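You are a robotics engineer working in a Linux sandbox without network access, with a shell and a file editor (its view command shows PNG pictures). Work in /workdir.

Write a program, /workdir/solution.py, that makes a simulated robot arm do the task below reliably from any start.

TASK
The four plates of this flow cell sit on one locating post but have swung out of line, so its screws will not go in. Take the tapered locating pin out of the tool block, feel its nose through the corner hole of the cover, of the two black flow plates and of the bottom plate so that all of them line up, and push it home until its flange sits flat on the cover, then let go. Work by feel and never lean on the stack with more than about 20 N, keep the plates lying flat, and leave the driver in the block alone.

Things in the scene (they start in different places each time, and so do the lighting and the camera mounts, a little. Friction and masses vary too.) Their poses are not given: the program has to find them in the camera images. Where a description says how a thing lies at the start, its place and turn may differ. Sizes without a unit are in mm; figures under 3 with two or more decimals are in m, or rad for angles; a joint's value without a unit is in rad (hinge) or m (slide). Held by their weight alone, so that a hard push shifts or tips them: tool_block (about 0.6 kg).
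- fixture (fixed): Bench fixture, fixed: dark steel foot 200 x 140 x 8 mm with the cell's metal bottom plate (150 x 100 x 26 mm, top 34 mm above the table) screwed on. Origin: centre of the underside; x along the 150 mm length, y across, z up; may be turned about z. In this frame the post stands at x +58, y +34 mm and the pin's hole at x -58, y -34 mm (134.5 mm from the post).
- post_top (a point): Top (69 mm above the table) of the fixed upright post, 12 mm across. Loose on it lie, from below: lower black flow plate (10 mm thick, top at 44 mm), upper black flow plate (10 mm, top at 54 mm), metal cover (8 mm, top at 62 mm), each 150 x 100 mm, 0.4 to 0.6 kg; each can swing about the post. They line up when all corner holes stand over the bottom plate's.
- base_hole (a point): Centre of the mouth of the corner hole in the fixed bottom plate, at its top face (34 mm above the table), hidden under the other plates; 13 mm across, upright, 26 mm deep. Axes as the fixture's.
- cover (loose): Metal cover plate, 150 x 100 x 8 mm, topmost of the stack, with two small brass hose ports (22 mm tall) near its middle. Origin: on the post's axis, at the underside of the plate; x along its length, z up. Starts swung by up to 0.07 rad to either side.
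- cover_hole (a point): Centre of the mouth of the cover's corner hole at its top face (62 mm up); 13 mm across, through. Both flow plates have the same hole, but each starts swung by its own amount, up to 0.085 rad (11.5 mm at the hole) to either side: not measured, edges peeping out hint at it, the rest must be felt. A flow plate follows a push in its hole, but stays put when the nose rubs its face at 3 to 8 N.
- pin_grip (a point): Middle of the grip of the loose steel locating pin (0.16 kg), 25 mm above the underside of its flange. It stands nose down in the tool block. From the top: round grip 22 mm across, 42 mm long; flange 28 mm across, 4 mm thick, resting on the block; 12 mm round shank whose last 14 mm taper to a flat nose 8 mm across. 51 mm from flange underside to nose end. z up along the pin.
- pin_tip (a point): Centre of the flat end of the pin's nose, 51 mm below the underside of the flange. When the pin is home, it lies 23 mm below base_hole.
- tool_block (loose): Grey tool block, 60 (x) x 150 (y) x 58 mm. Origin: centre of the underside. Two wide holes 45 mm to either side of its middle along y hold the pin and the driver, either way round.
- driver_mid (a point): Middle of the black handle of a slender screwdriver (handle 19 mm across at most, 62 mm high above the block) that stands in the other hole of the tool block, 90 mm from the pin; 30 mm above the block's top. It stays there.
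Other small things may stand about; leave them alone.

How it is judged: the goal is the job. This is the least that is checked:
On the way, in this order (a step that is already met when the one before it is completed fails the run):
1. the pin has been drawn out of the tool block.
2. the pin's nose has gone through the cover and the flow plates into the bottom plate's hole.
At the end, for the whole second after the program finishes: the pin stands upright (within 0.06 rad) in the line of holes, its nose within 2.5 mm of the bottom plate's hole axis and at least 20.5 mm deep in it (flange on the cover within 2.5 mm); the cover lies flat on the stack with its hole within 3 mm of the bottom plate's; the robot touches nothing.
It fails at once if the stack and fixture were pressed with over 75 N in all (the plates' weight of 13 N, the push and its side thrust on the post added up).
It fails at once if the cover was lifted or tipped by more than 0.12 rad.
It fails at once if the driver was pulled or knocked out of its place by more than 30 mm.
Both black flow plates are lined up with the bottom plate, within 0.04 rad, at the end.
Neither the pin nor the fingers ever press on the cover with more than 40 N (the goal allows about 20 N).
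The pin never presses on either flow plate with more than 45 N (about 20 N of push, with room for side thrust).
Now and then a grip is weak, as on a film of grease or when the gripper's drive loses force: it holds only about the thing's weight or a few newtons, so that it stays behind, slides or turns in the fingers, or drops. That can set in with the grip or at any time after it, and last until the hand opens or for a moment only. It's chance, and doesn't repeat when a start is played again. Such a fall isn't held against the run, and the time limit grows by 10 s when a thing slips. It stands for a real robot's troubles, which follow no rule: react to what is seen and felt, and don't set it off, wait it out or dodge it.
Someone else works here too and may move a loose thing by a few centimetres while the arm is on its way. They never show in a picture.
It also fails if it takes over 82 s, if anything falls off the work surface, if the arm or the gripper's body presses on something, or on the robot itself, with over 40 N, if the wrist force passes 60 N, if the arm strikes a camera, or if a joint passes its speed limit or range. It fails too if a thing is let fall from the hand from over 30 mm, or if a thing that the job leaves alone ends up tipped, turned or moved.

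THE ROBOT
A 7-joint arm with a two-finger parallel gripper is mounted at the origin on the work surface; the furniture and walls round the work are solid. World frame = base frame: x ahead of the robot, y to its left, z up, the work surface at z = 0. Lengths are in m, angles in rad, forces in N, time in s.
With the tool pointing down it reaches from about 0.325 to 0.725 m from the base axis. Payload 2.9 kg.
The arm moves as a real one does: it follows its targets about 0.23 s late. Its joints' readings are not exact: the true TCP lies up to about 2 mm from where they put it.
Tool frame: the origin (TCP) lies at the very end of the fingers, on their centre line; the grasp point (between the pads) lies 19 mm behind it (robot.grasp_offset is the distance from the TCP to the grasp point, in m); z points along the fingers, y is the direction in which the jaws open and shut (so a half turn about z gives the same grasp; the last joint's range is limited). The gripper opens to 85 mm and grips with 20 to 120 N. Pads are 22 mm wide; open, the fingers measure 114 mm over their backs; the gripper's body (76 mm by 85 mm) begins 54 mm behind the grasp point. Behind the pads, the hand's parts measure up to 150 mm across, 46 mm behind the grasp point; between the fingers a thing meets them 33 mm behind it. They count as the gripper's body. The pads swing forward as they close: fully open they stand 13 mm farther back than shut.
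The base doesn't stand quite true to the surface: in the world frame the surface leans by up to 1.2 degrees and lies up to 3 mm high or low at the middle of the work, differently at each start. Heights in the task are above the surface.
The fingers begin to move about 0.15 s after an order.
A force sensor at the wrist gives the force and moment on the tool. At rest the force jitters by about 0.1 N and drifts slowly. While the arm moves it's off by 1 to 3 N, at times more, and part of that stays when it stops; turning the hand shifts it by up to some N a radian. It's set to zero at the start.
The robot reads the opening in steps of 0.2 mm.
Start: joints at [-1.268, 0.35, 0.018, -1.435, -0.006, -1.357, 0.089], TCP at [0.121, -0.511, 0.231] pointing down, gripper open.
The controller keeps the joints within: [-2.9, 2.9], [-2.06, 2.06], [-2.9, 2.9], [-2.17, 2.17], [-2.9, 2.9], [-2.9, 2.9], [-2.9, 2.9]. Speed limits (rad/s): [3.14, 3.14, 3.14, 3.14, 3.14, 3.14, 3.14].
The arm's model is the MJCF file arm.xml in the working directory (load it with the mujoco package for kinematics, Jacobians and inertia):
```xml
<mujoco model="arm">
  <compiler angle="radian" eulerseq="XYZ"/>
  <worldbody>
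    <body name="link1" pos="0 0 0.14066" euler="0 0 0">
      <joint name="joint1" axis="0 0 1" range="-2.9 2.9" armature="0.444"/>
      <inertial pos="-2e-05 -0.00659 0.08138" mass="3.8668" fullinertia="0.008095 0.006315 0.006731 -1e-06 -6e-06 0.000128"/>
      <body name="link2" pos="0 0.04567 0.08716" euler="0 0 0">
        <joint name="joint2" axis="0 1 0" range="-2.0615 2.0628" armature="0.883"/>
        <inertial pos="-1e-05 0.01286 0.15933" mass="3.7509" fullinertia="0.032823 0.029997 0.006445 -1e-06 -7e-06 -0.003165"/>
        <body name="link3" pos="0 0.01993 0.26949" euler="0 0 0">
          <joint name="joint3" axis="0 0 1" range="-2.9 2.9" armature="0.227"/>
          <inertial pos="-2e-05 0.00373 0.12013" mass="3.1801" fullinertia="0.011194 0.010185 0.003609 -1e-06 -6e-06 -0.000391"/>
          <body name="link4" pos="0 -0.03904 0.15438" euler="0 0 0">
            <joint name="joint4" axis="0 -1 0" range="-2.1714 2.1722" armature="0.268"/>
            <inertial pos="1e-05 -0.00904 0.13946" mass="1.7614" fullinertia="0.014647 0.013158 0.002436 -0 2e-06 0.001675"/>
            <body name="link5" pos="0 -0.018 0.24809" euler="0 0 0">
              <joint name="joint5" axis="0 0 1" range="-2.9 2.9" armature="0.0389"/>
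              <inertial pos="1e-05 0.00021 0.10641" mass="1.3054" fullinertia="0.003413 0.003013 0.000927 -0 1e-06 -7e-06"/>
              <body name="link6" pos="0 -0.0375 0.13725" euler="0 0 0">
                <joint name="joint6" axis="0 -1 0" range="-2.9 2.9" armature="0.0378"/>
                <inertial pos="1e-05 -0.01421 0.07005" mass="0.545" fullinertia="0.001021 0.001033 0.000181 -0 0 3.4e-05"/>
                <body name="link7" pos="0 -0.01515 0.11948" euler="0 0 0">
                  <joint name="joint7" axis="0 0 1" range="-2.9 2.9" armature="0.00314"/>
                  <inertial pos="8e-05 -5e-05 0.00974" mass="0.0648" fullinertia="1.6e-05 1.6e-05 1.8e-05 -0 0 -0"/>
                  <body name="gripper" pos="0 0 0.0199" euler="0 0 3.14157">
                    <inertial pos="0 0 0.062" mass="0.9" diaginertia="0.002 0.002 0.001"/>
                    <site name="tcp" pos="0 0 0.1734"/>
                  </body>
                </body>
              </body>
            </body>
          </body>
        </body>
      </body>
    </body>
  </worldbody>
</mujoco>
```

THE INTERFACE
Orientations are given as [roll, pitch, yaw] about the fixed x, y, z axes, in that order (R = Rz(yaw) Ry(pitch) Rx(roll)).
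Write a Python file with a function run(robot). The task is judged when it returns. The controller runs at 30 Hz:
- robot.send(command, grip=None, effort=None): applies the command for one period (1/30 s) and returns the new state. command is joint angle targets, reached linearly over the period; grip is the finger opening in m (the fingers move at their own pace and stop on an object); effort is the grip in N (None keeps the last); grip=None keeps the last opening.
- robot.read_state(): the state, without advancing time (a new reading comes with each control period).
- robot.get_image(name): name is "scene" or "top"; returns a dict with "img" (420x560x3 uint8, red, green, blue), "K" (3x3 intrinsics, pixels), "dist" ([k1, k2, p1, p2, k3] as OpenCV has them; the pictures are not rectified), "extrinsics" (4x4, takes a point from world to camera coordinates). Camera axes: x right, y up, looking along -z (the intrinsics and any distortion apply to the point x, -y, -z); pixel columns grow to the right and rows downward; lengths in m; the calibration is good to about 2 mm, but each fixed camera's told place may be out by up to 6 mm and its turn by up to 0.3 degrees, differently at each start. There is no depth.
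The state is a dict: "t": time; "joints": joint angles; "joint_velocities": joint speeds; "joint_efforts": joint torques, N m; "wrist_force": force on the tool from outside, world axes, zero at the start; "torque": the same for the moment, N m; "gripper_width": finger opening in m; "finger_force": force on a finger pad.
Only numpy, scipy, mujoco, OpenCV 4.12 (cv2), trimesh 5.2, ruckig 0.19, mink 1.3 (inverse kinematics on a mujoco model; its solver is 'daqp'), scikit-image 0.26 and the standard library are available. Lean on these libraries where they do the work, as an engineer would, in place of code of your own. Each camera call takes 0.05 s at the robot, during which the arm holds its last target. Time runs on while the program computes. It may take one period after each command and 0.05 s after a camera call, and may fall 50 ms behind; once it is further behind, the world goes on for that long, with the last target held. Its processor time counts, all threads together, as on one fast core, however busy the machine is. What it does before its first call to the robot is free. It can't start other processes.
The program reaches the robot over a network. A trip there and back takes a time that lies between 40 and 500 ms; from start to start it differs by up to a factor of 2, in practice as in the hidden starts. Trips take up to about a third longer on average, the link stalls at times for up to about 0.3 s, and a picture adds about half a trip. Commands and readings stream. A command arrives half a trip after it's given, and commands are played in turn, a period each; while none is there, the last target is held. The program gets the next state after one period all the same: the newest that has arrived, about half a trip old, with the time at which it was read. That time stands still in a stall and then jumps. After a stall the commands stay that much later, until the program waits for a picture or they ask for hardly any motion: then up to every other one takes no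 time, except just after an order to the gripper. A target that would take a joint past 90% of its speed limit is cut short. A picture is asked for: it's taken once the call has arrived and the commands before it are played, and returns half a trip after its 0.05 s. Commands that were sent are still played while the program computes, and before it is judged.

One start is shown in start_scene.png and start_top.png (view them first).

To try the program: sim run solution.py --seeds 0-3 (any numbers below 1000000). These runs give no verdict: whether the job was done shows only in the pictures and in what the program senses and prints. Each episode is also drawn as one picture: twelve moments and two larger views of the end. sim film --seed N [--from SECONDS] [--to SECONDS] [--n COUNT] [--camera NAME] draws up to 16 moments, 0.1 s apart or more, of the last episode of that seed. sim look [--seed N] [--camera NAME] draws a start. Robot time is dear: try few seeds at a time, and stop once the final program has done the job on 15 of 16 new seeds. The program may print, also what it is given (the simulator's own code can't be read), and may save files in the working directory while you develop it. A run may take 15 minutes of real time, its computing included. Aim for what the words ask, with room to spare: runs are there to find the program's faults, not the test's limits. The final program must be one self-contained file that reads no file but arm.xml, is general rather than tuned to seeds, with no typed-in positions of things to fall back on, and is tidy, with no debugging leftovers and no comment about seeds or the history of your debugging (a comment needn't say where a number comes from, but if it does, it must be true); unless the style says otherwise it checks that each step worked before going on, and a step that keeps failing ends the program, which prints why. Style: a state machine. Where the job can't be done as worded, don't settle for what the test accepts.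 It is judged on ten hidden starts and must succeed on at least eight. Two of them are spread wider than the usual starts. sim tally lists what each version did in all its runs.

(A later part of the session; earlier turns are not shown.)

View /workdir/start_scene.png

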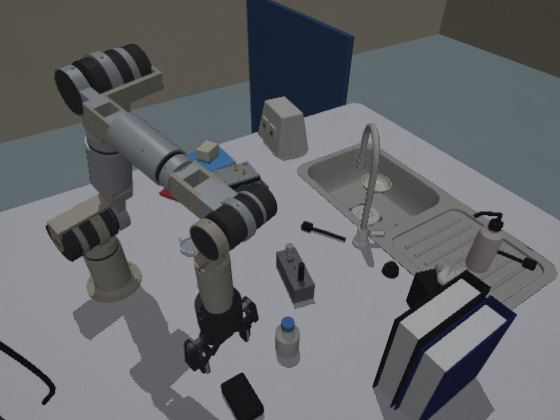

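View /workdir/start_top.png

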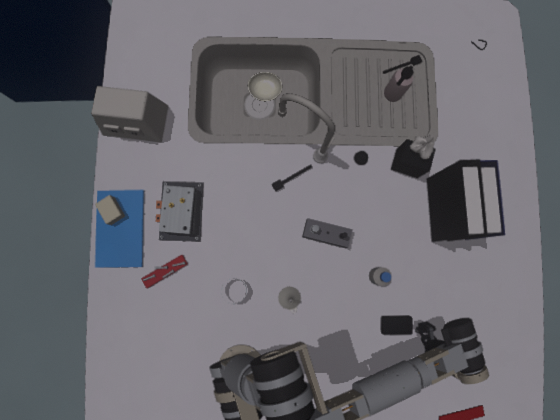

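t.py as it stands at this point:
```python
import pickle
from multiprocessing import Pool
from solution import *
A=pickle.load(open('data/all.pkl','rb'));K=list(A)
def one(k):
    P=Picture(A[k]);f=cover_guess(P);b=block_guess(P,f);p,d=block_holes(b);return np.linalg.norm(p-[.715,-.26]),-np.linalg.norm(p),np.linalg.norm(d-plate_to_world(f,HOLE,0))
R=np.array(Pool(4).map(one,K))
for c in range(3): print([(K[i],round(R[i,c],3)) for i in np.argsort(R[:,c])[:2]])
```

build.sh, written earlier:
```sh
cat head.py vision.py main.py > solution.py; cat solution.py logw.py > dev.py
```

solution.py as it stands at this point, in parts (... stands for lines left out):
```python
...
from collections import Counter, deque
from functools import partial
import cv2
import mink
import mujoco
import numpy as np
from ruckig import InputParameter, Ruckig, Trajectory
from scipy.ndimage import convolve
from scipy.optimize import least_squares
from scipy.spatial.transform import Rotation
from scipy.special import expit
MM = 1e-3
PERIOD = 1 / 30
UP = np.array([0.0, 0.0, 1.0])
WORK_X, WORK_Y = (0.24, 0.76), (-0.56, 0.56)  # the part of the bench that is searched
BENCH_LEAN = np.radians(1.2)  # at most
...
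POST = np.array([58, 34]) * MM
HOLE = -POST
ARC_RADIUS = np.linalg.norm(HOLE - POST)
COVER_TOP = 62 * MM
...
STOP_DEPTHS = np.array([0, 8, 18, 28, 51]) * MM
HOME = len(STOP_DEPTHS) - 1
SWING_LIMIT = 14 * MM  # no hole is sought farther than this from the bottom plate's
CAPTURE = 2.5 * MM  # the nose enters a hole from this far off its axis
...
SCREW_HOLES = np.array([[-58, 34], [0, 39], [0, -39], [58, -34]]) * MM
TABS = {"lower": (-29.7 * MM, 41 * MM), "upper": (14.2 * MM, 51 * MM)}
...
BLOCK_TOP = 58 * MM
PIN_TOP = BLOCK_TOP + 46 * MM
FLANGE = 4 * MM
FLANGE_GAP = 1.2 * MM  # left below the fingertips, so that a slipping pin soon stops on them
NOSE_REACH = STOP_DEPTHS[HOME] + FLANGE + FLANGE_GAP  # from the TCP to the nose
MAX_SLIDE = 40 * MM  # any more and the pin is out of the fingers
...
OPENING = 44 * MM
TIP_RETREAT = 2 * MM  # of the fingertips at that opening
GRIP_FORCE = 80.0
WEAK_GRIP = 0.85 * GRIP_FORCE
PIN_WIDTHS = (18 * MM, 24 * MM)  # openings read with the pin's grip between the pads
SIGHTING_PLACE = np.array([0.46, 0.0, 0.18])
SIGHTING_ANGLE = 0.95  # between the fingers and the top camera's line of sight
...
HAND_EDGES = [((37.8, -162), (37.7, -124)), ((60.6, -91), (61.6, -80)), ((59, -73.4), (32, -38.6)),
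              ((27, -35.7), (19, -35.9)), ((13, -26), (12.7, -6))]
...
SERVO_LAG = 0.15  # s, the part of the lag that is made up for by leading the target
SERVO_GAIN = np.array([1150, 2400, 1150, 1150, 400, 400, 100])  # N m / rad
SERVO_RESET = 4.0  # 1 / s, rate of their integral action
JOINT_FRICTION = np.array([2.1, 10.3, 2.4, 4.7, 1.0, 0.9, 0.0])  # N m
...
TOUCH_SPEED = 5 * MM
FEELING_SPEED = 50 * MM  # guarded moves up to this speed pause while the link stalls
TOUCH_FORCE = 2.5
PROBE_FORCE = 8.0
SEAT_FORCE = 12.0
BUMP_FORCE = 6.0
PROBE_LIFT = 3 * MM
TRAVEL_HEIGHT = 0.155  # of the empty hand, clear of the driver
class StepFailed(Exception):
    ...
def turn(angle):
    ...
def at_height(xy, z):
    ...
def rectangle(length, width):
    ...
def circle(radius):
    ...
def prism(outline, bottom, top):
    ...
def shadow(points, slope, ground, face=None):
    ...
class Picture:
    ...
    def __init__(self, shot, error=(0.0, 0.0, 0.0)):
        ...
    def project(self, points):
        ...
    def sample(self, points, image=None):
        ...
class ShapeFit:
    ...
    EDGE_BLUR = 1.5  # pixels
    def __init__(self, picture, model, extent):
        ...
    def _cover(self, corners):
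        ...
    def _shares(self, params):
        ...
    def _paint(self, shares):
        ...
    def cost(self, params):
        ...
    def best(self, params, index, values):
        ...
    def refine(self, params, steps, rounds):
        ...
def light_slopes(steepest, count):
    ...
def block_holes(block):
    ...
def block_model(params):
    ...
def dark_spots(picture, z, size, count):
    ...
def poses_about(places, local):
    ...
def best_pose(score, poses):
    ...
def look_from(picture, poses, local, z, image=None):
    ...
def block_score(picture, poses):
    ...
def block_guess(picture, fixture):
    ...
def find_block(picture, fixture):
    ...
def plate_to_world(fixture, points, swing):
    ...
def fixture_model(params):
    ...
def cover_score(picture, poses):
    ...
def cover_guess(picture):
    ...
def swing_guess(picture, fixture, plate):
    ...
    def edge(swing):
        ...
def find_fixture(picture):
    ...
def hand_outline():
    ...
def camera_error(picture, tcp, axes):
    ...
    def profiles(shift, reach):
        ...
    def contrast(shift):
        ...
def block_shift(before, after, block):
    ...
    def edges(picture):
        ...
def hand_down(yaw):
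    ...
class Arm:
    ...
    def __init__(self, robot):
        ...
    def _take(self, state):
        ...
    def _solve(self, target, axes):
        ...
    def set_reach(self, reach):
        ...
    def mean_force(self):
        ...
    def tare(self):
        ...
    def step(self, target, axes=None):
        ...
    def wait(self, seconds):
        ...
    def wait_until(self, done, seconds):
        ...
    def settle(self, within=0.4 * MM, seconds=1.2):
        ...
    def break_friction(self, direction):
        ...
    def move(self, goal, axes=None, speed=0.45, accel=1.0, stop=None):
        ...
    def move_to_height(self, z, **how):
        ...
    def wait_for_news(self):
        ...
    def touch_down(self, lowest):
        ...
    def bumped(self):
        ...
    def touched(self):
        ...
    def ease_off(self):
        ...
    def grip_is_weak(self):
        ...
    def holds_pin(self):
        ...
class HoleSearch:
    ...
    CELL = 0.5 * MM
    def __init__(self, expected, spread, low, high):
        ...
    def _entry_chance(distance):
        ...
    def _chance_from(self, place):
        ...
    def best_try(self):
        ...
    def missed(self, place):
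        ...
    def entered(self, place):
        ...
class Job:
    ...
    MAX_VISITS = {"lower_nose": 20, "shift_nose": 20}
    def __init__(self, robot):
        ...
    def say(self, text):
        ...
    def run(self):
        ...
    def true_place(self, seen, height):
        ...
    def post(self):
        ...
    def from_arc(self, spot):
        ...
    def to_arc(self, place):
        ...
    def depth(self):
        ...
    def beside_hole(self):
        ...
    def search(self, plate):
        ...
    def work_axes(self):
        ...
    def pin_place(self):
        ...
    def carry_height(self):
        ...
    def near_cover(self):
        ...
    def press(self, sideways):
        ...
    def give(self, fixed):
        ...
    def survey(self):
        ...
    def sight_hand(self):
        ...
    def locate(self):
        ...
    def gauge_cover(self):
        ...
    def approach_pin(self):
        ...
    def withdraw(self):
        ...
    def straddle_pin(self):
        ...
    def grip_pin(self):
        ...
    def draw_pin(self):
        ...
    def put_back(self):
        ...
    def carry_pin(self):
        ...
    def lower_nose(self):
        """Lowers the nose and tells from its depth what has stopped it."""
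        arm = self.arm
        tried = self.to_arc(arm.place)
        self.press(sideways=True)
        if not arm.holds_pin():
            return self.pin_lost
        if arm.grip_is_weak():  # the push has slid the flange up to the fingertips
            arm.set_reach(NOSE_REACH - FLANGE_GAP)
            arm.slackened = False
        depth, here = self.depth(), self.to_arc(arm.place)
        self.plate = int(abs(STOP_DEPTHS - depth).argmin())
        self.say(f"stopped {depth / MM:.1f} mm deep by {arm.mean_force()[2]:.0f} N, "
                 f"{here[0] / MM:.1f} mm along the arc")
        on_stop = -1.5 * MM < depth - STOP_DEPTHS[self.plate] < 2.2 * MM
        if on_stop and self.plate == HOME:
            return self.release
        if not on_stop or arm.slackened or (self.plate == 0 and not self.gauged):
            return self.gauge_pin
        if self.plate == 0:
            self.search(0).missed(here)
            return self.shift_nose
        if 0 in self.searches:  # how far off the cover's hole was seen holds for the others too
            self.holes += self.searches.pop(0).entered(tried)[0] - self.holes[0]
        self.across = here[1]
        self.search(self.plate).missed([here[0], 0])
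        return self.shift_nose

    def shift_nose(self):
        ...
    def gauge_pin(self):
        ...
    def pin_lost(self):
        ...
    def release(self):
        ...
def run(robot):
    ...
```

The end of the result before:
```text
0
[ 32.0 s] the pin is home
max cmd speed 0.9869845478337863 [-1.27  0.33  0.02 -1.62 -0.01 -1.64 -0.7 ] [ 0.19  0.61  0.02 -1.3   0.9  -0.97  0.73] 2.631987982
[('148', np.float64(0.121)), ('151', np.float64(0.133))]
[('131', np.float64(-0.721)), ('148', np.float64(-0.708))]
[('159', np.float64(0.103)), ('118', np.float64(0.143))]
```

```bash
cd /workdir; for s in 148 131 159 151; do sim run solution.py --seeds $s; done
```

```text
seed 148: ran (46.82 s, 0.54 s of it while the program computed)
  peaks (forces smoothed over 0.04 s; joint_speed as a share of its limit): {'wrist_N': 11.87, 'joint_speed': 0.36}
  printed:
    [  3.3 s] top camera is off by [ 0.3 -5.2] mm
    [  3.3 s] pin at [ 0.618 -0.333], fixture at [0.514 0.178 0.1  ], plates swung by [ 0.054  0.096 -0.039] rad
    [  9.1 s] cover felt at z = 68.0 mm
    [ 21.7 s] pin gripped
    [ 29.5 s] stopped 7.7 mm deep by 8 N, 7.4 mm along the arc
    [ 33.3 s] stopped 17.6 mm deep by 9 N, 12.2 mm along the arc
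    [ 37.7 s] stopped 27.3 mm deep by 6 N, -5.2 mm along the arc
    [ 43.6 s] stopped 50.1 mm deep by 10 N, 0.8 mm along the arc
    [ 45.4 s] the pin is home
seed 148 drawn, picture: /workdir/pics/film_40_148.png
1 run
seed 131: ran (40.98 s, 0.47 s of it while the program computed)
  peaks (forces smoothed over 0.04 s; joint_speed as a share of its limit): {'wrist_N': 15.39, 'joint_speed': 0.43}
  printed:
    [  3.1 s] top camera is off by [ 0.  -1.7] mm
    [  3.1 s] pin at [ 0.594 -0.404], fixture at [ 0.524  0.071 -0.213], plates swung by [-0.055  0.038  0.019] rad
    [  9.8 s] cover felt at z = 61.1 mm
    [ 20.3 s] pin gripped
    [ 28.4 s] stopped 7.8 mm deep by 8 N, -7.3 mm along the arc
    [ 37.8 s] stopped 50.7 mm deep by 10 N, 2.1 mm along the arc
    [ 39.5 s] the pin is home
seed 131 drawn, picture: /workdir/pics/film_41_131.png
1 run
seed 159: ran (47.62 s, 0.49 s of it while the program computed)
  peaks (forces smoothed over 0.04 s; joint_speed as a share of its limit): {'wrist_N': 10.37, 'joint_speed': 0.27}
  printed:
    [  3.0 s] top camera is off by [-5.9 -1.6] mm
    [  3.0 s] pin at [ 0.491 -0.2  ], fixture at [ 0.567  0.023 -0.127], plates swung by [ 0.011 -0.072  0.073] rad
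    [ 11.2 s] cover felt at z = 59.5 mm
    [ 20.3 s] pin gripped
    [ 27.9 s] stopped 7.8 mm deep by 7 N, 1.8 mm along the arc
    [ 32.0 s] stopped 17.9 mm deep by 7 N, -9.7 mm along the arc
    [ 36.6 s] stopped 27.6 mm deep by 6 N, 9.8 mm along the arc
    [ 43.3 s] stopped 50.6 mm deep by 10 N, 0.7 mm along the arc
    [ 46.2 s] the pin is home
seed 159 drawn, picture: /workdir/pics/film_42_159.png
1 run
seed 151: ran (44.49 s, 0.46 s of it while the program computed)
  peaks (forces smoothed over 0.04 s; joint_speed as a share of its limit): {'wrist_N': 16.66, 'joint_speed': 0.3}
  printed:
    [  3.1 s] top camera is off by [-1.8  2.7] mm
    [  3.1 s] pin at [ 0.579 -0.231], fixture at [0.626 0.022 0.12 ], plates swung by [0.057 0.077 0.065] rad
    [ 11.2 s] cover felt at z = 60.3 mm
    [ 19.6 s] pin gripped
    [ 21.9 s] the pin may have slid in the fingers; gauging it
    [ 26.7 s] it has slid by 3.4 mm
    [ 34.5 s] stopped 28.0 mm deep by 7 N, 8.8 mm along the arc
    [ 41.3 s] stopped 50.9 mm deep by 10 N, 1.1 mm along the arc
    [ 43.1 s] the pin is home
seed 151 drawn, picture: /workdir/pics/film_43_151.png
1 run
```

```bash
cd /workdir; sed -i 's/on_stop = -1.5 \* MM < depth - STOP_DEPTHS\[self.plate\] < 2.2 \* MM/on_stop = abs(depth - STOP_DEPTHS[self.plate]) < 2 * MM/' main.py; sh build.sh; grep -n "on_stop =" solution.py; sim run solution.py --seeds 500-515 > final.txt; grep -v "top camera\|cover felt\|drawn" final.txt
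```

```text
988:        on_stop = abs(depth - STOP_DEPTHS[self.plate]) < 2 * MM
seed 500: ran (41.24 s, 0.52 s of it while the program computed)
  peaks (forces smoothed over 0.04 s; joint_speed as a share of its limit): {'wrist_N': 15.7, 'joint_speed': 0.29}
  printed:
    [  2.8 s] pin at [ 0.5  -0.23], fixture at [ 0.544  0.102 -0.048], plates swung by [0.043 0.067 0.047] rad
    [ 19.3 s] pin gripped
    [ 30.5 s] stopped 27.5 mm deep by 7 N, 6.0 mm along the arc
    [ 36.9 s] stopped 50.4 mm deep by 10 N, 0.4 mm along the arc
    [ 39.9 s] the pin is home
seed 501: ran (42.18 s, 0.94 s of it while the program computed)
  peaks (forces smoothed over 0.04 s; joint_speed as a share of its limit): {'wrist_N': 16.08, 'joint_speed': 0.31}
  printed:
    [  3.5 s] pin at [ 0.426 -0.254], fixture at [0.537 0.039 0.031], plates swung by [0.011 0.072 0.07 ] rad
    [ 20.5 s] pin gripped
    [ 27.7 s] stopped 7.6 mm deep by 7 N, 1.4 mm along the arc
    [ 33.1 s] stopped 27.4 mm deep by 7 N, 10.1 mm along the arc
    [ 39.0 s] stopped 50.4 mm deep by 10 N, 2.4 mm along the arc
    [ 40.8 s] the pin is home
seed 502: ran (49.74 s, 0.7 s of it while the program computed)
  peaks (forces smoothed over 0.04 s; joint_speed as a share of its limit): {'wrist_N': 14.46, 'joint_speed': 0.34}
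  printed:
    [  3.0 s] pin at [ 0.423 -0.302], fixture at [ 0.549  0.188 -0.016], plates swung by [ 0.039 -0.001  0.087] rad
    [ 20.6 s] pin gripped
    [ 20.7 s] the grip went weak while drawing the pin
    [ 22.8 s] pin gripped
    [ 30.7 s] stopped 8.5 mm deep by 8 N, 5.5 mm along the arc
    [ 34.5 s] stopped 18.2 mm deep by 7 N, 0.1 mm along the arc
    [ 38.7 s] stopped 28.3 mm deep by 6 N, 10.8 mm along the arc
    [ 45.4 s] stopped 51.0 mm deep by 10 N, 1.1 mm along the arc
    [ 48.4 s] the pin is home
seed 503: ran (43.62 s, 0.65 s of it while the program computed)
  peaks (forces smoothed over 0.04 s; joint_speed as a share of its limit): {'wrist_N': 9.86, 'joint_speed': 0.27}
  printed:
    [  3.1 s] pin at [ 0.487 -0.119], fixture at [0.578 0.173 0.019], plates swung by [ 0.003  0.017 -0.026] rad
    [ 20.9 s] pin gripped
    [ 30.0 s] stopped 18.3 mm deep by 8 N, 0.6 mm along the arc
    [ 34.1 s] stopped 28.1 mm deep by 7 N, -3.8 mm along the arc
    [ 40.5 s] stopped 50.6 mm deep by 10 N, -0.1 mm along the arc
    [ 42.2 s] the pin is home
seed 504: ran (42.75 s, 0.66 s of it while the program computed)
  peaks (forces smoothed over 0.04 s; joint_speed as a share of its limit): {'wrist_N': 13.21, 'joint_speed': 0.31}
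  printed:
    [  3.4 s] pin at [ 0.403 -0.196], fixture at [0.621 0.024 0.128], plates swung by [0.046 0.012 0.078] rad
    [ 20.0 s] pin gripped
    [ 29.1 s] stopped 18.3 mm deep by 9 N, 6.5 mm along the arc
    [ 33.6 s] stopped 27.9 mm deep by 7 N, 11.1 mm along the arc
    [ 39.6 s] stopped 50.9 mm deep by 10 N, 1.0 mm along the arc
    [ 41.4 s] the pin is home
seed 505: ran (47.26 s, 0.82 s of it while the program computed)
  peaks (forces smoothed over 0.04 s; joint_speed as a share of its limit): {'wrist_N': 10.76, 'joint_speed': 0.32}
  printed:
    [  3.0 s] pin at [ 0.432 -0.126], fixture at [0.536 0.229 0.302], plates swung by [ 0.044  0.079 -0.03 ] rad
    [ 20.3 s] pin gripped
    [ 27.7 s] stopped 7.7 mm deep by 8 N, 6.2 mm along the arc
    [ 31.6 s] stopped 17.4 mm deep by 7 N, 11.5 mm along the arc
    [ 36.3 s] stopped 27.7 mm deep by 8 N, -3.8 mm along the arc
    [ 42.9 s] stopped 50.4 mm deep by 10 N, 1.5 mm along the arc
    [ 45.8 s] the pin is home
seed 506: ran (45.59 s, 0.76 s of it while the program computed)
  peaks (forces smoothed over 0.04 s; joint_speed as a share of its limit): {'wrist_N': 13.04, 'joint_speed': 0.28}
  printed:
    [  3.1 s] pin at [ 0.537 -0.246], fixture at [ 0.622  0.138 -0.107], plates swung by [ 0.041  0.021 -0.047] rad
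    [ 19.6 s] pin gripped
    [ 27.4 s] stopped 8.2 mm deep by 9 N, 5.6 mm along the arc
    [ 31.2 s] stopped 17.7 mm deep by 8 N, 1.3 mm along the arc
    [ 35.2 s] stopped 27.7 mm deep by 7 N, -6.5 mm along the arc
    [ 41.3 s] stopped 50.4 mm deep by 10 N, 0.3 mm along the arc
    [ 44.2 s] the pin is home
seed 507: ran (47.13 s, 0.52 s of it while the program computed)
  peaks (forces smoothed over 0.04 s; joint_speed as a share of its limit): {'wrist_N': 10.75, 'joint_speed': 0.33}
  printed:
    [  3.0 s] pin at [ 0.435 -0.212], fixture at [ 0.526  0.1   -0.003], plates swung by [-0.024  0.084 -0.051] rad
    [ 19.9 s] pin gripped
    [ 27.2 s] stopped 7.7 mm deep by 8 N, -2.8 mm along the arc
    [ 31.5 s] stopped 17.7 mm deep by 9 N, 11.0 mm along the arc
    [ 36.0 s] stopped 27.6 mm deep by 7 N, -6.8 mm along the arc
    [ 42.8 s] stopped 50.5 mm deep by 10 N, 0.9 mm along the arc
    [ 45.7 s] the pin is home
seed 508: ran (44.18 s, 0.54 s of it while the program computed)
  peaks (forces smoothed over 0.04 s; joint_speed as a share of its limit): {'wrist_N': 10.41, 'joint_speed': 0.33}
  printed:
    [  3.0 s] pin at [ 0.511 -0.256], fixture at [ 0.5    0.172 -0.208], plates swung by [ 0.037  0.062 -0.009] rad
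    [ 21.0 s] pin gripped
    [ 28.9 s] stopped 8.7 mm deep by 8 N, 5.2 mm along the arc
    [ 32.5 s] stopped 18.0 mm deep by 7 N, 9.3 mm along the arc
    [ 39.8 s] stopped 50.9 mm deep by 10 N, 1.8 mm along the arc
    [ 42.8 s] the pin is home
seed 509: ran (45.32 s, 0.8 s of it while the program computed)
  peaks (forces smoothed over 0.04 s; joint_speed as a share of its limit): {'wrist_N': 13.64, 'joint_speed': 0.34}
  printed:
    [  3.2 s] pin at [ 0.415 -0.349], fixture at [0.538 0.114 0.076], plates swung by [ 0.02  -0.006 -0.039] rad
    [ 21.2 s] pin gripped
    [ 30.5 s] stopped 17.4 mm deep by 9 N, 2.6 mm along the arc
    [ 35.4 s] stopped 27.1 mm deep by 7 N, -5.0 mm along the arc
    [ 42.1 s] stopped 50.0 mm deep by 10 N, 1.7 mm along the arc
    [ 43.9 s] the pin is home
seed 510: ran (42.78 s, 0.54 s of it while the program computed)
  peaks (forces smoothed over 0.04 s; joint_speed as a share of its limit): {'wrist_N': 10.02, 'joint_speed': 0.27}
  printed:
    [  3.0 s] pin at [ 0.434 -0.044], fixture at [ 0.603  0.146 -0.051], plates swung by [0.045 0.088 0.073] rad
    [ 19.7 s] pin gripped
    [ 26.9 s] stopped 8.1 mm deep by 7 N, 6.3 mm along the arc
    [ 32.4 s] stopped 27.9 mm deep by 7 N, 12.0 mm along the arc
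    [ 38.5 s] stopped 50.9 mm deep by 10 N, 2.3 mm along the arc
    [ 41.4 s] the pin is home
seed 511: ran (44.22 s, 0.56 s of it while the program computed)
  peaks (forces smoothed over 0.04 s; joint_speed as a share of its limit): {'wrist_N': 16.49, 'joint_speed': 0.32}
  printed:
    [  3.0 s] pin at [ 0.438 -0.213], fixture at [0.478 0.029 0.231], plates swung by [ 0.03   0.072 -0.079] rad
    [ 18.4 s] pin gripped
    [ 26.0 s] stopped 7.8 mm deep by 9 N, 4.4 mm along the arc
    [ 30.2 s] stopped 17.9 mm deep by 11 N, 9.9 mm along the arc
    [ 34.6 s] stopped 27.3 mm deep by 8 N, -9.8 mm along the arc
    [ 41.1 s] stopped 50.3 mm deep by 11 N, 1.0 mm along the arc
    [ 42.8 s] the pin is home
seed 512: ran (42.43 s, 0.66 s of it while the program computed)
  peaks (forces smoothed over 0.04 s; joint_speed as a share of its limit): {'wrist_N': 14.62, 'joint_speed': 0.28}
  printed:
    [  2.8 s] pin at [ 0.417 -0.15 ], fixture at [ 0.482  0.072 -0.163], plates swung by [ 0.021 -0.039  0.008] rad
    [ 19.6 s] pin gripped
    [ 26.6 s] stopped 7.4 mm deep by 9 N, 2.9 mm along the arc
    [ 30.9 s] stopped 17.8 mm deep by 9 N, -5.6 mm along the arc
    [ 38.1 s] stopped 50.2 mm deep by 10 N, 0.2 mm along the arc
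    [ 41.1 s] the pin is home
seed 513: ran (58.14 s, 0.38 s of it while the program computed)
  peaks (forces smoothed over 0.04 s; joint_speed as a share of its limit): {'wrist_N': 10.24, 'joint_speed': 0.32}
  printed:
    [  3.2 s] pin at [ 0.496 -0.266], fixture at [ 0.523  0.218 -0.059], plates swung by [-0.04  -0.079  0.008] rad
    [ 22.1 s] pin gripped
    [ 29.2 s] stopped 0.9 mm deep by 7 N, -5.1 mm along the arc
    [ 29.2 s] the pin may have slid in the fingers; gauging it
    [ 35.9 s] it has slid by 0.3 mm
    [ 40.1 s] stopped 1.3 mm deep by 8 N, -5.2 mm along the arc
    [ 42.1 s] stopped 0.4 mm deep by 8 N, -7.4 mm along the arc
    [ 47.4 s] stopped 18.4 mm deep by 8 N, -6.8 mm along the arc
    [ 54.9 s] stopped 51.2 mm deep by 10 N, 1.4 mm along the arc
    [ 56.7 s] the pin is home
seed 514: ran (46.57 s, 0.76 s of it while the program computed)
  peaks (forces smoothed over 0.04 s; joint_speed as a share of its limit): {'wrist_N': 10.68, 'joint_speed': 0.29}
  printed:
    [  3.0 s] pin at [ 0.55 -0.24], fixture at [ 0.513  0.136 -0.056], plates swung by [-0.045  0.051 -0.054] rad
    [ 20.2 s] pin gripped
    [ 28.2 s] stopped 7.7 mm deep by 7 N, -6.1 mm along the arc
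    [ 32.5 s] stopped 17.5 mm deep by 9 N, 6.9 mm along the arc
    [ 36.9 s] stopped 27.7 mm deep by 7 N, -7.3 mm along the arc
    [ 43.4 s] stopped 50.4 mm deep by 10 N, 0.1 mm along the arc
    [ 45.2 s] the pin is home
seed 515: ran (41.01 s, 0.75 s of it while the program computed)
  peaks (forces smoothed over 0.04 s; joint_speed as a share of its limit): {'wrist_N': 10.56, 'joint_speed': 0.3}
  printed:
    [  3.2 s] pin at [ 0.399 -0.137], fixture at [0.558 0.05  0.262], plates swung by [ 0.025 -0.018 -0.023] rad
    [ 19.7 s] pin gripped
    [ 26.9 s] stopped 8.1 mm deep by 9 N, 3.4 mm along the arc
    [ 32.4 s] stopped 27.9 mm deep by 8 N, -2.3 mm along the arc
    [ 37.9 s] stopped 50.5 mm deep by 10 N, 1.0 mm along the arc
    [ 39.6 s] the pin is home
16 run
```

```bash
cd /workdir; python -c "
import cv2,numpy as np,re
fs=re.findall(r'picture: (\S+)',open('final.txt').read());r=[]
for f in fs:
  im=cv2.imread(f);c=cv2.resize(im[675+130:675+320,600+200:600+390],None,fx=2.5,fy=2.5,interpolation=2);cv2.putText(c,f[-7:-4],(3,18),0,.6,(0,0,255),2);r.append(c)
cv2.imwrite('m.png',np.vstack([np.hstack(r[i:i+4]) for i in range(0,16,4)]))"; sim tally; grep -niE "seed|debug|pickle|todo" solution.py
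```

View /workdir/m.png

```text
versions 1-3: 3 runs
version 4, exp2.py: 1 runs, on seeds 1; peak wrist force 1 N, highest fall 0 mm, largest shift of a thing to be left alone 0 mm
version 5, exp3.py: 1 runs, on seeds 0; peak wrist force 34 N, highest fall 0 mm, largest shift of a thing to be left alone 0 mm
version 6, exp4.py: 10 runs, on seeds 1-10; peak wrist force 2 N, highest fall 0 mm, largest shift of a thing to be left alone 0 mm
version 7, exp5.py: 1 runs, on seeds 1; peak wrist force 10 N, highest fall 0 mm, largest shift of a thing to be left alone 4 mm
version 8, dev.py: 2 runs, on seeds 2-3; peak wrist force 13 N, highest fall 0 mm, largest shift of a thing to be left alone 4 mm
version 9, dev.py: 8 runs, on seeds 4-11; peak wrist force 27 N, highest fall 0 mm, largest shift of a thing to be left alone 4 mm
version 10, dev.py: 10 runs, on seeds 12-21; peak wrist force 14 N, highest fall 0 mm, largest shift of a thing to be left alone 20 mm
version 11, fa.py: 1 runs, on seeds 30; peak wrist force 30 N, highest fall 0 mm, largest shift of a thing to be left alone 3 mm
version 12, fb.py: 1 runs, on seeds 13; peak wrist force 14 N, highest fall 0 mm, largest shift of a thing to be left alone 4 mm
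version 13, fc.py: 1 runs, on seeds 20; peak wrist force 11 N, highest fall 0 mm, largest shift of a thing to be left alone 5 mm
version 14, solution.py: 4 runs, on seeds 131,148,151,159; peak wrist force 17 N, highest fall 0 mm, largest shift of a thing to be left alone 5 mm
version 15, solution.py as it stands: 16 runs, on seeds 500-515; peak wrist force 16 N, highest fall 0 mm, largest shift of a thing to be left alone 5 mm
```

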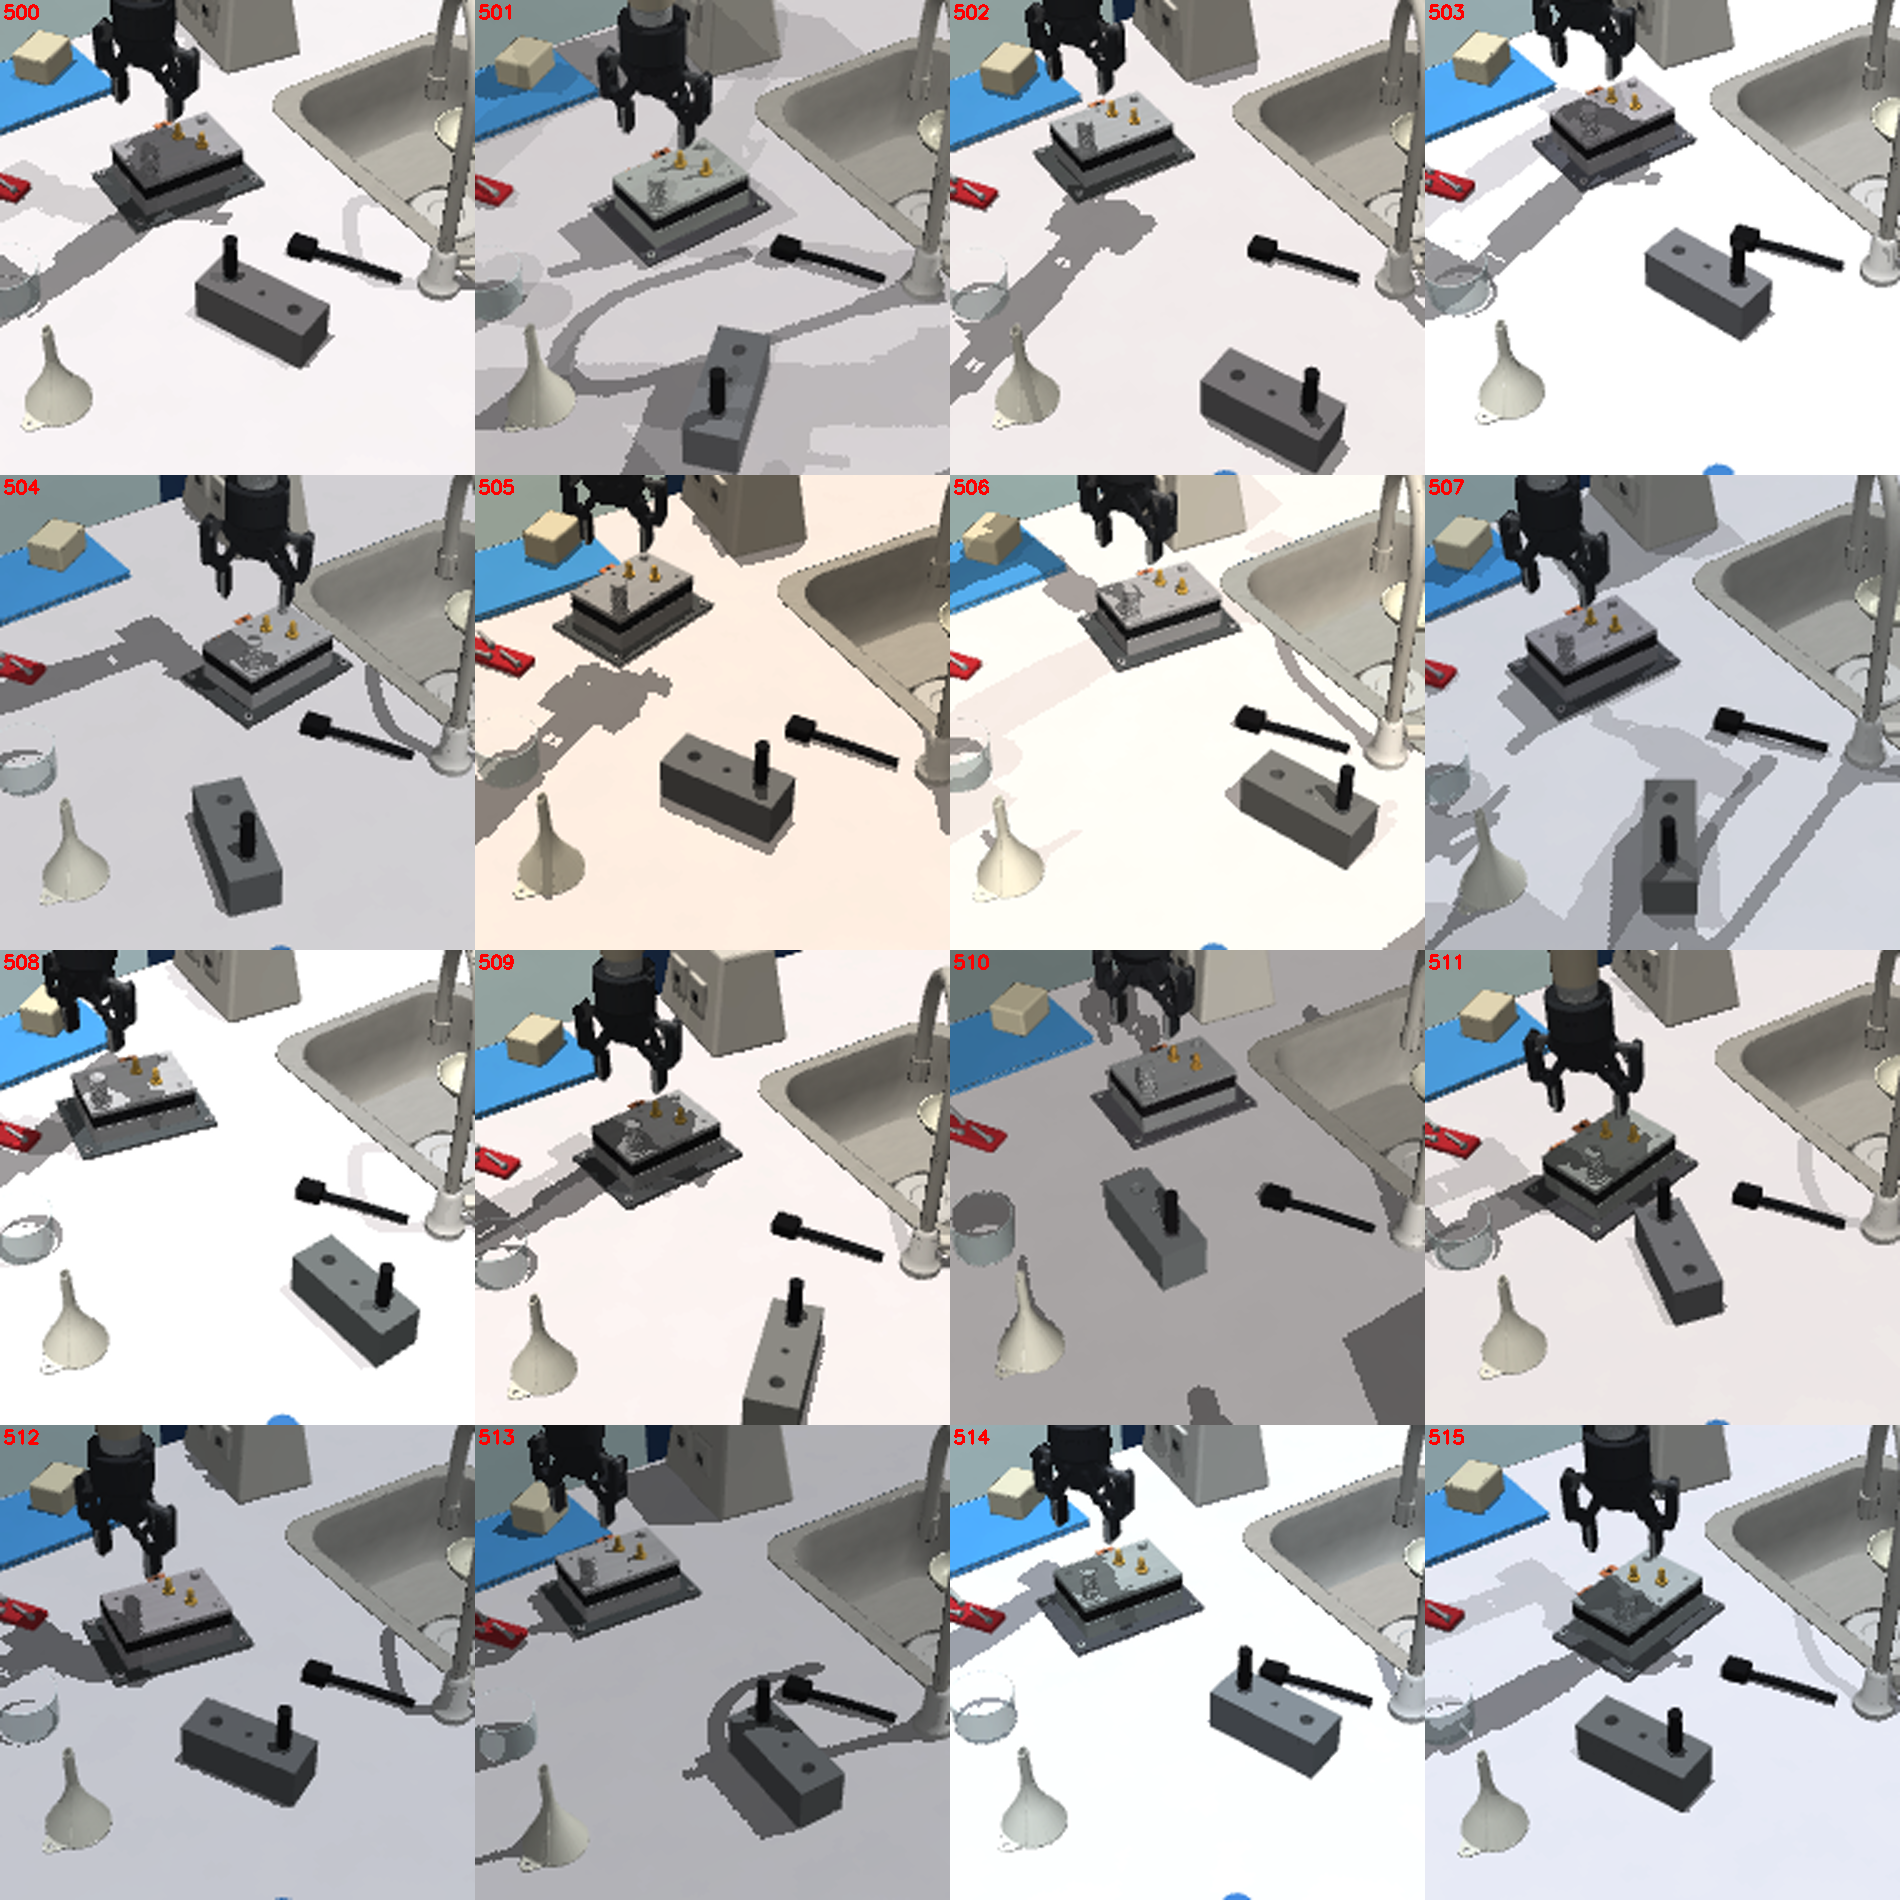

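```bash
cd /workdir; cat > t.py <<'E'
import pickle,glob
from solution import *
np.set_printoptions(precision=2,suppress=True)
ims=[]
for f in sorted(glob.glob('data/r*.pkl')):
    L,P,V=pickle.load(open(f,'rb'));tp=[p[1] for p in P if p[0]=='top']
    if P[-1][0]!='top': continue
    A,B=Picture(tp[0]),Picture(tp[-1]);b=V['block'];o=[]
    for c,w in ((np.r_[block_holes(b)[1],.09],13),(np.r_[b[:2],.058],9)):
        u=tuple(A.project(c+V['camera_error']));a=cv2.getRectSubPix(A.light,(w,w),u);t=cv2.getRectSubPix(B.light,(w,w),u);M=np.eye(2,3,dtype='f')
        try: cc,M=cv2.findTransformECC(a,t,M,0,(3,50,1e-5),None,1);o.append(round(float(np.hypot(*M[:,2])*3.1),1) if cc>.9 else 'hidden')
        except cv2.error: o.append('hidden')
    print(f[5:-4],'driver, block mm',o)
    if len(ims)<3:
        sc=[p[1]['img'] for p in P if p[0]=='scene'];ims.append(np.vstack([cv2.absdiff(tp[0]['img'],tp[-1]['img']),cv2.absdiff(sc[0],sc[-1])])*3)
cv2.imwrite('m.png',np.hstack(ims))
E
python t.py
```

View /workdir/m.png

```text
r100540 driver, block mm [0.1, 'hidden']
r101737 driver, block mm [0.1, 'hidden']
r106735 driver, block mm [0.1, 'hidden']
r110330 driver, block mm [0.1, 'hidden']
r111217 driver, block mm [0.1, 0.0]
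r116883 driver, block mm [0.1, 'hidden']
r120628 driver, block mm [0.1, 0.2]
r121865 driver, block mm [0.1, 0.1]
r124551 driver, block mm [0.1, 'hidden']
r125222 driver, block mm [0.1, 0.1]
r85137 driver, block mm [0.4, 'hidden']
r85782 driver, block mm [0.0, 'hidden']
r86775 driver, block mm [0.0, 0.1]
r88397 driver, block mm [0.3, 'hidden']
r89725 driver, block mm ['hidden', 'hidden']
r92267 driver, block mm [0.1, 0.1]
r92499 driver, block mm [0.1, 'hidden']
r94119 driver, block mm ['hidden', 0.1]
r96515 driver, block mm [0.1, 0.0]
r96937 driver, block mm [0.5, 'hidden']
r97824 driver, block mm [0.1, 0.0]
```

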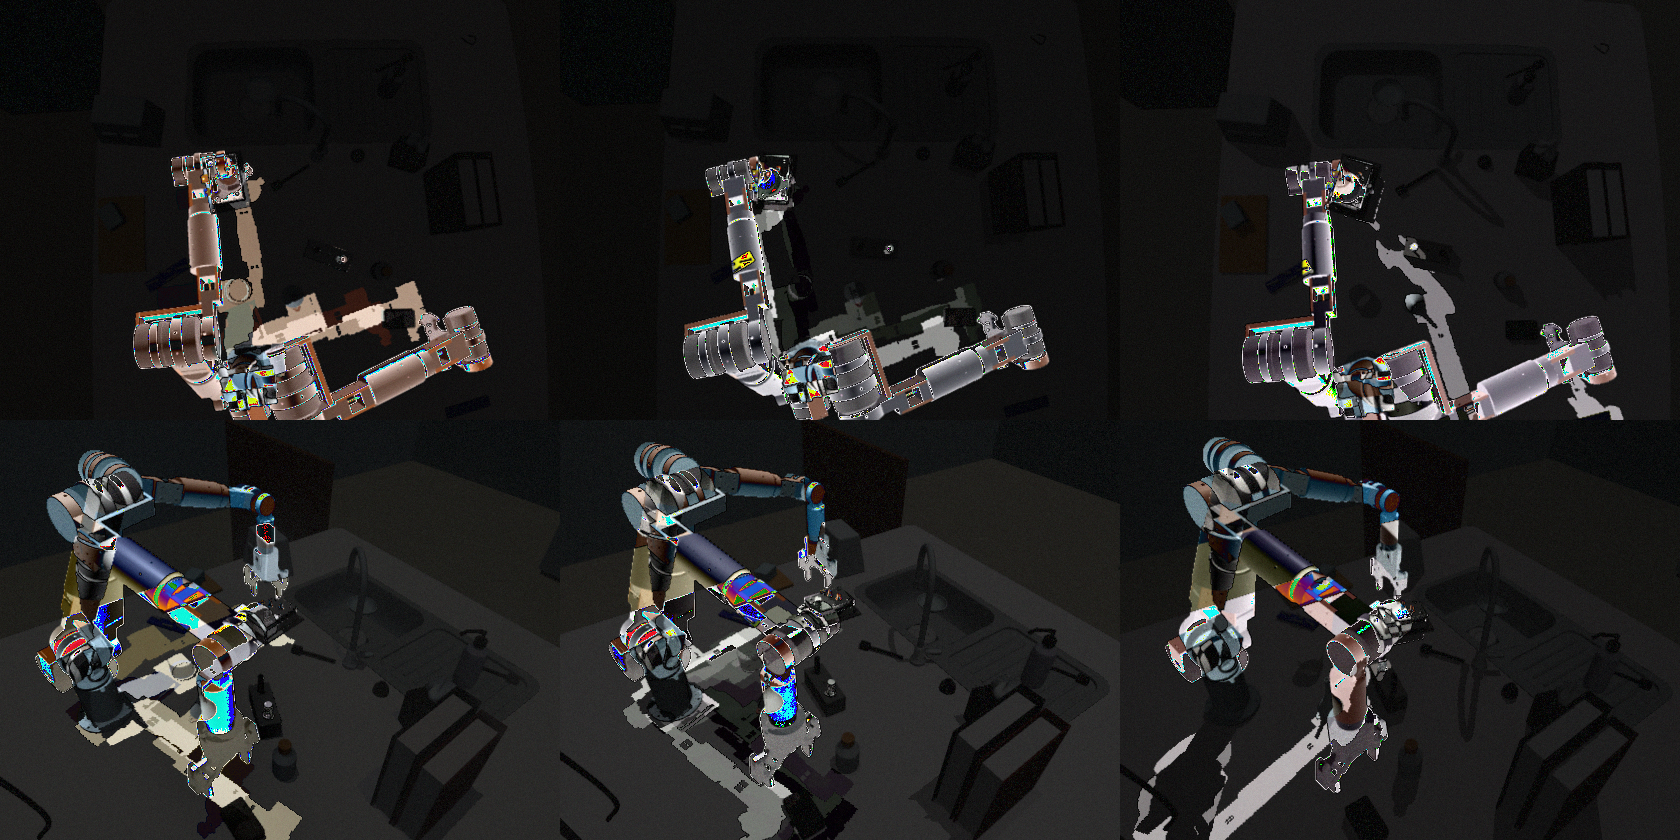

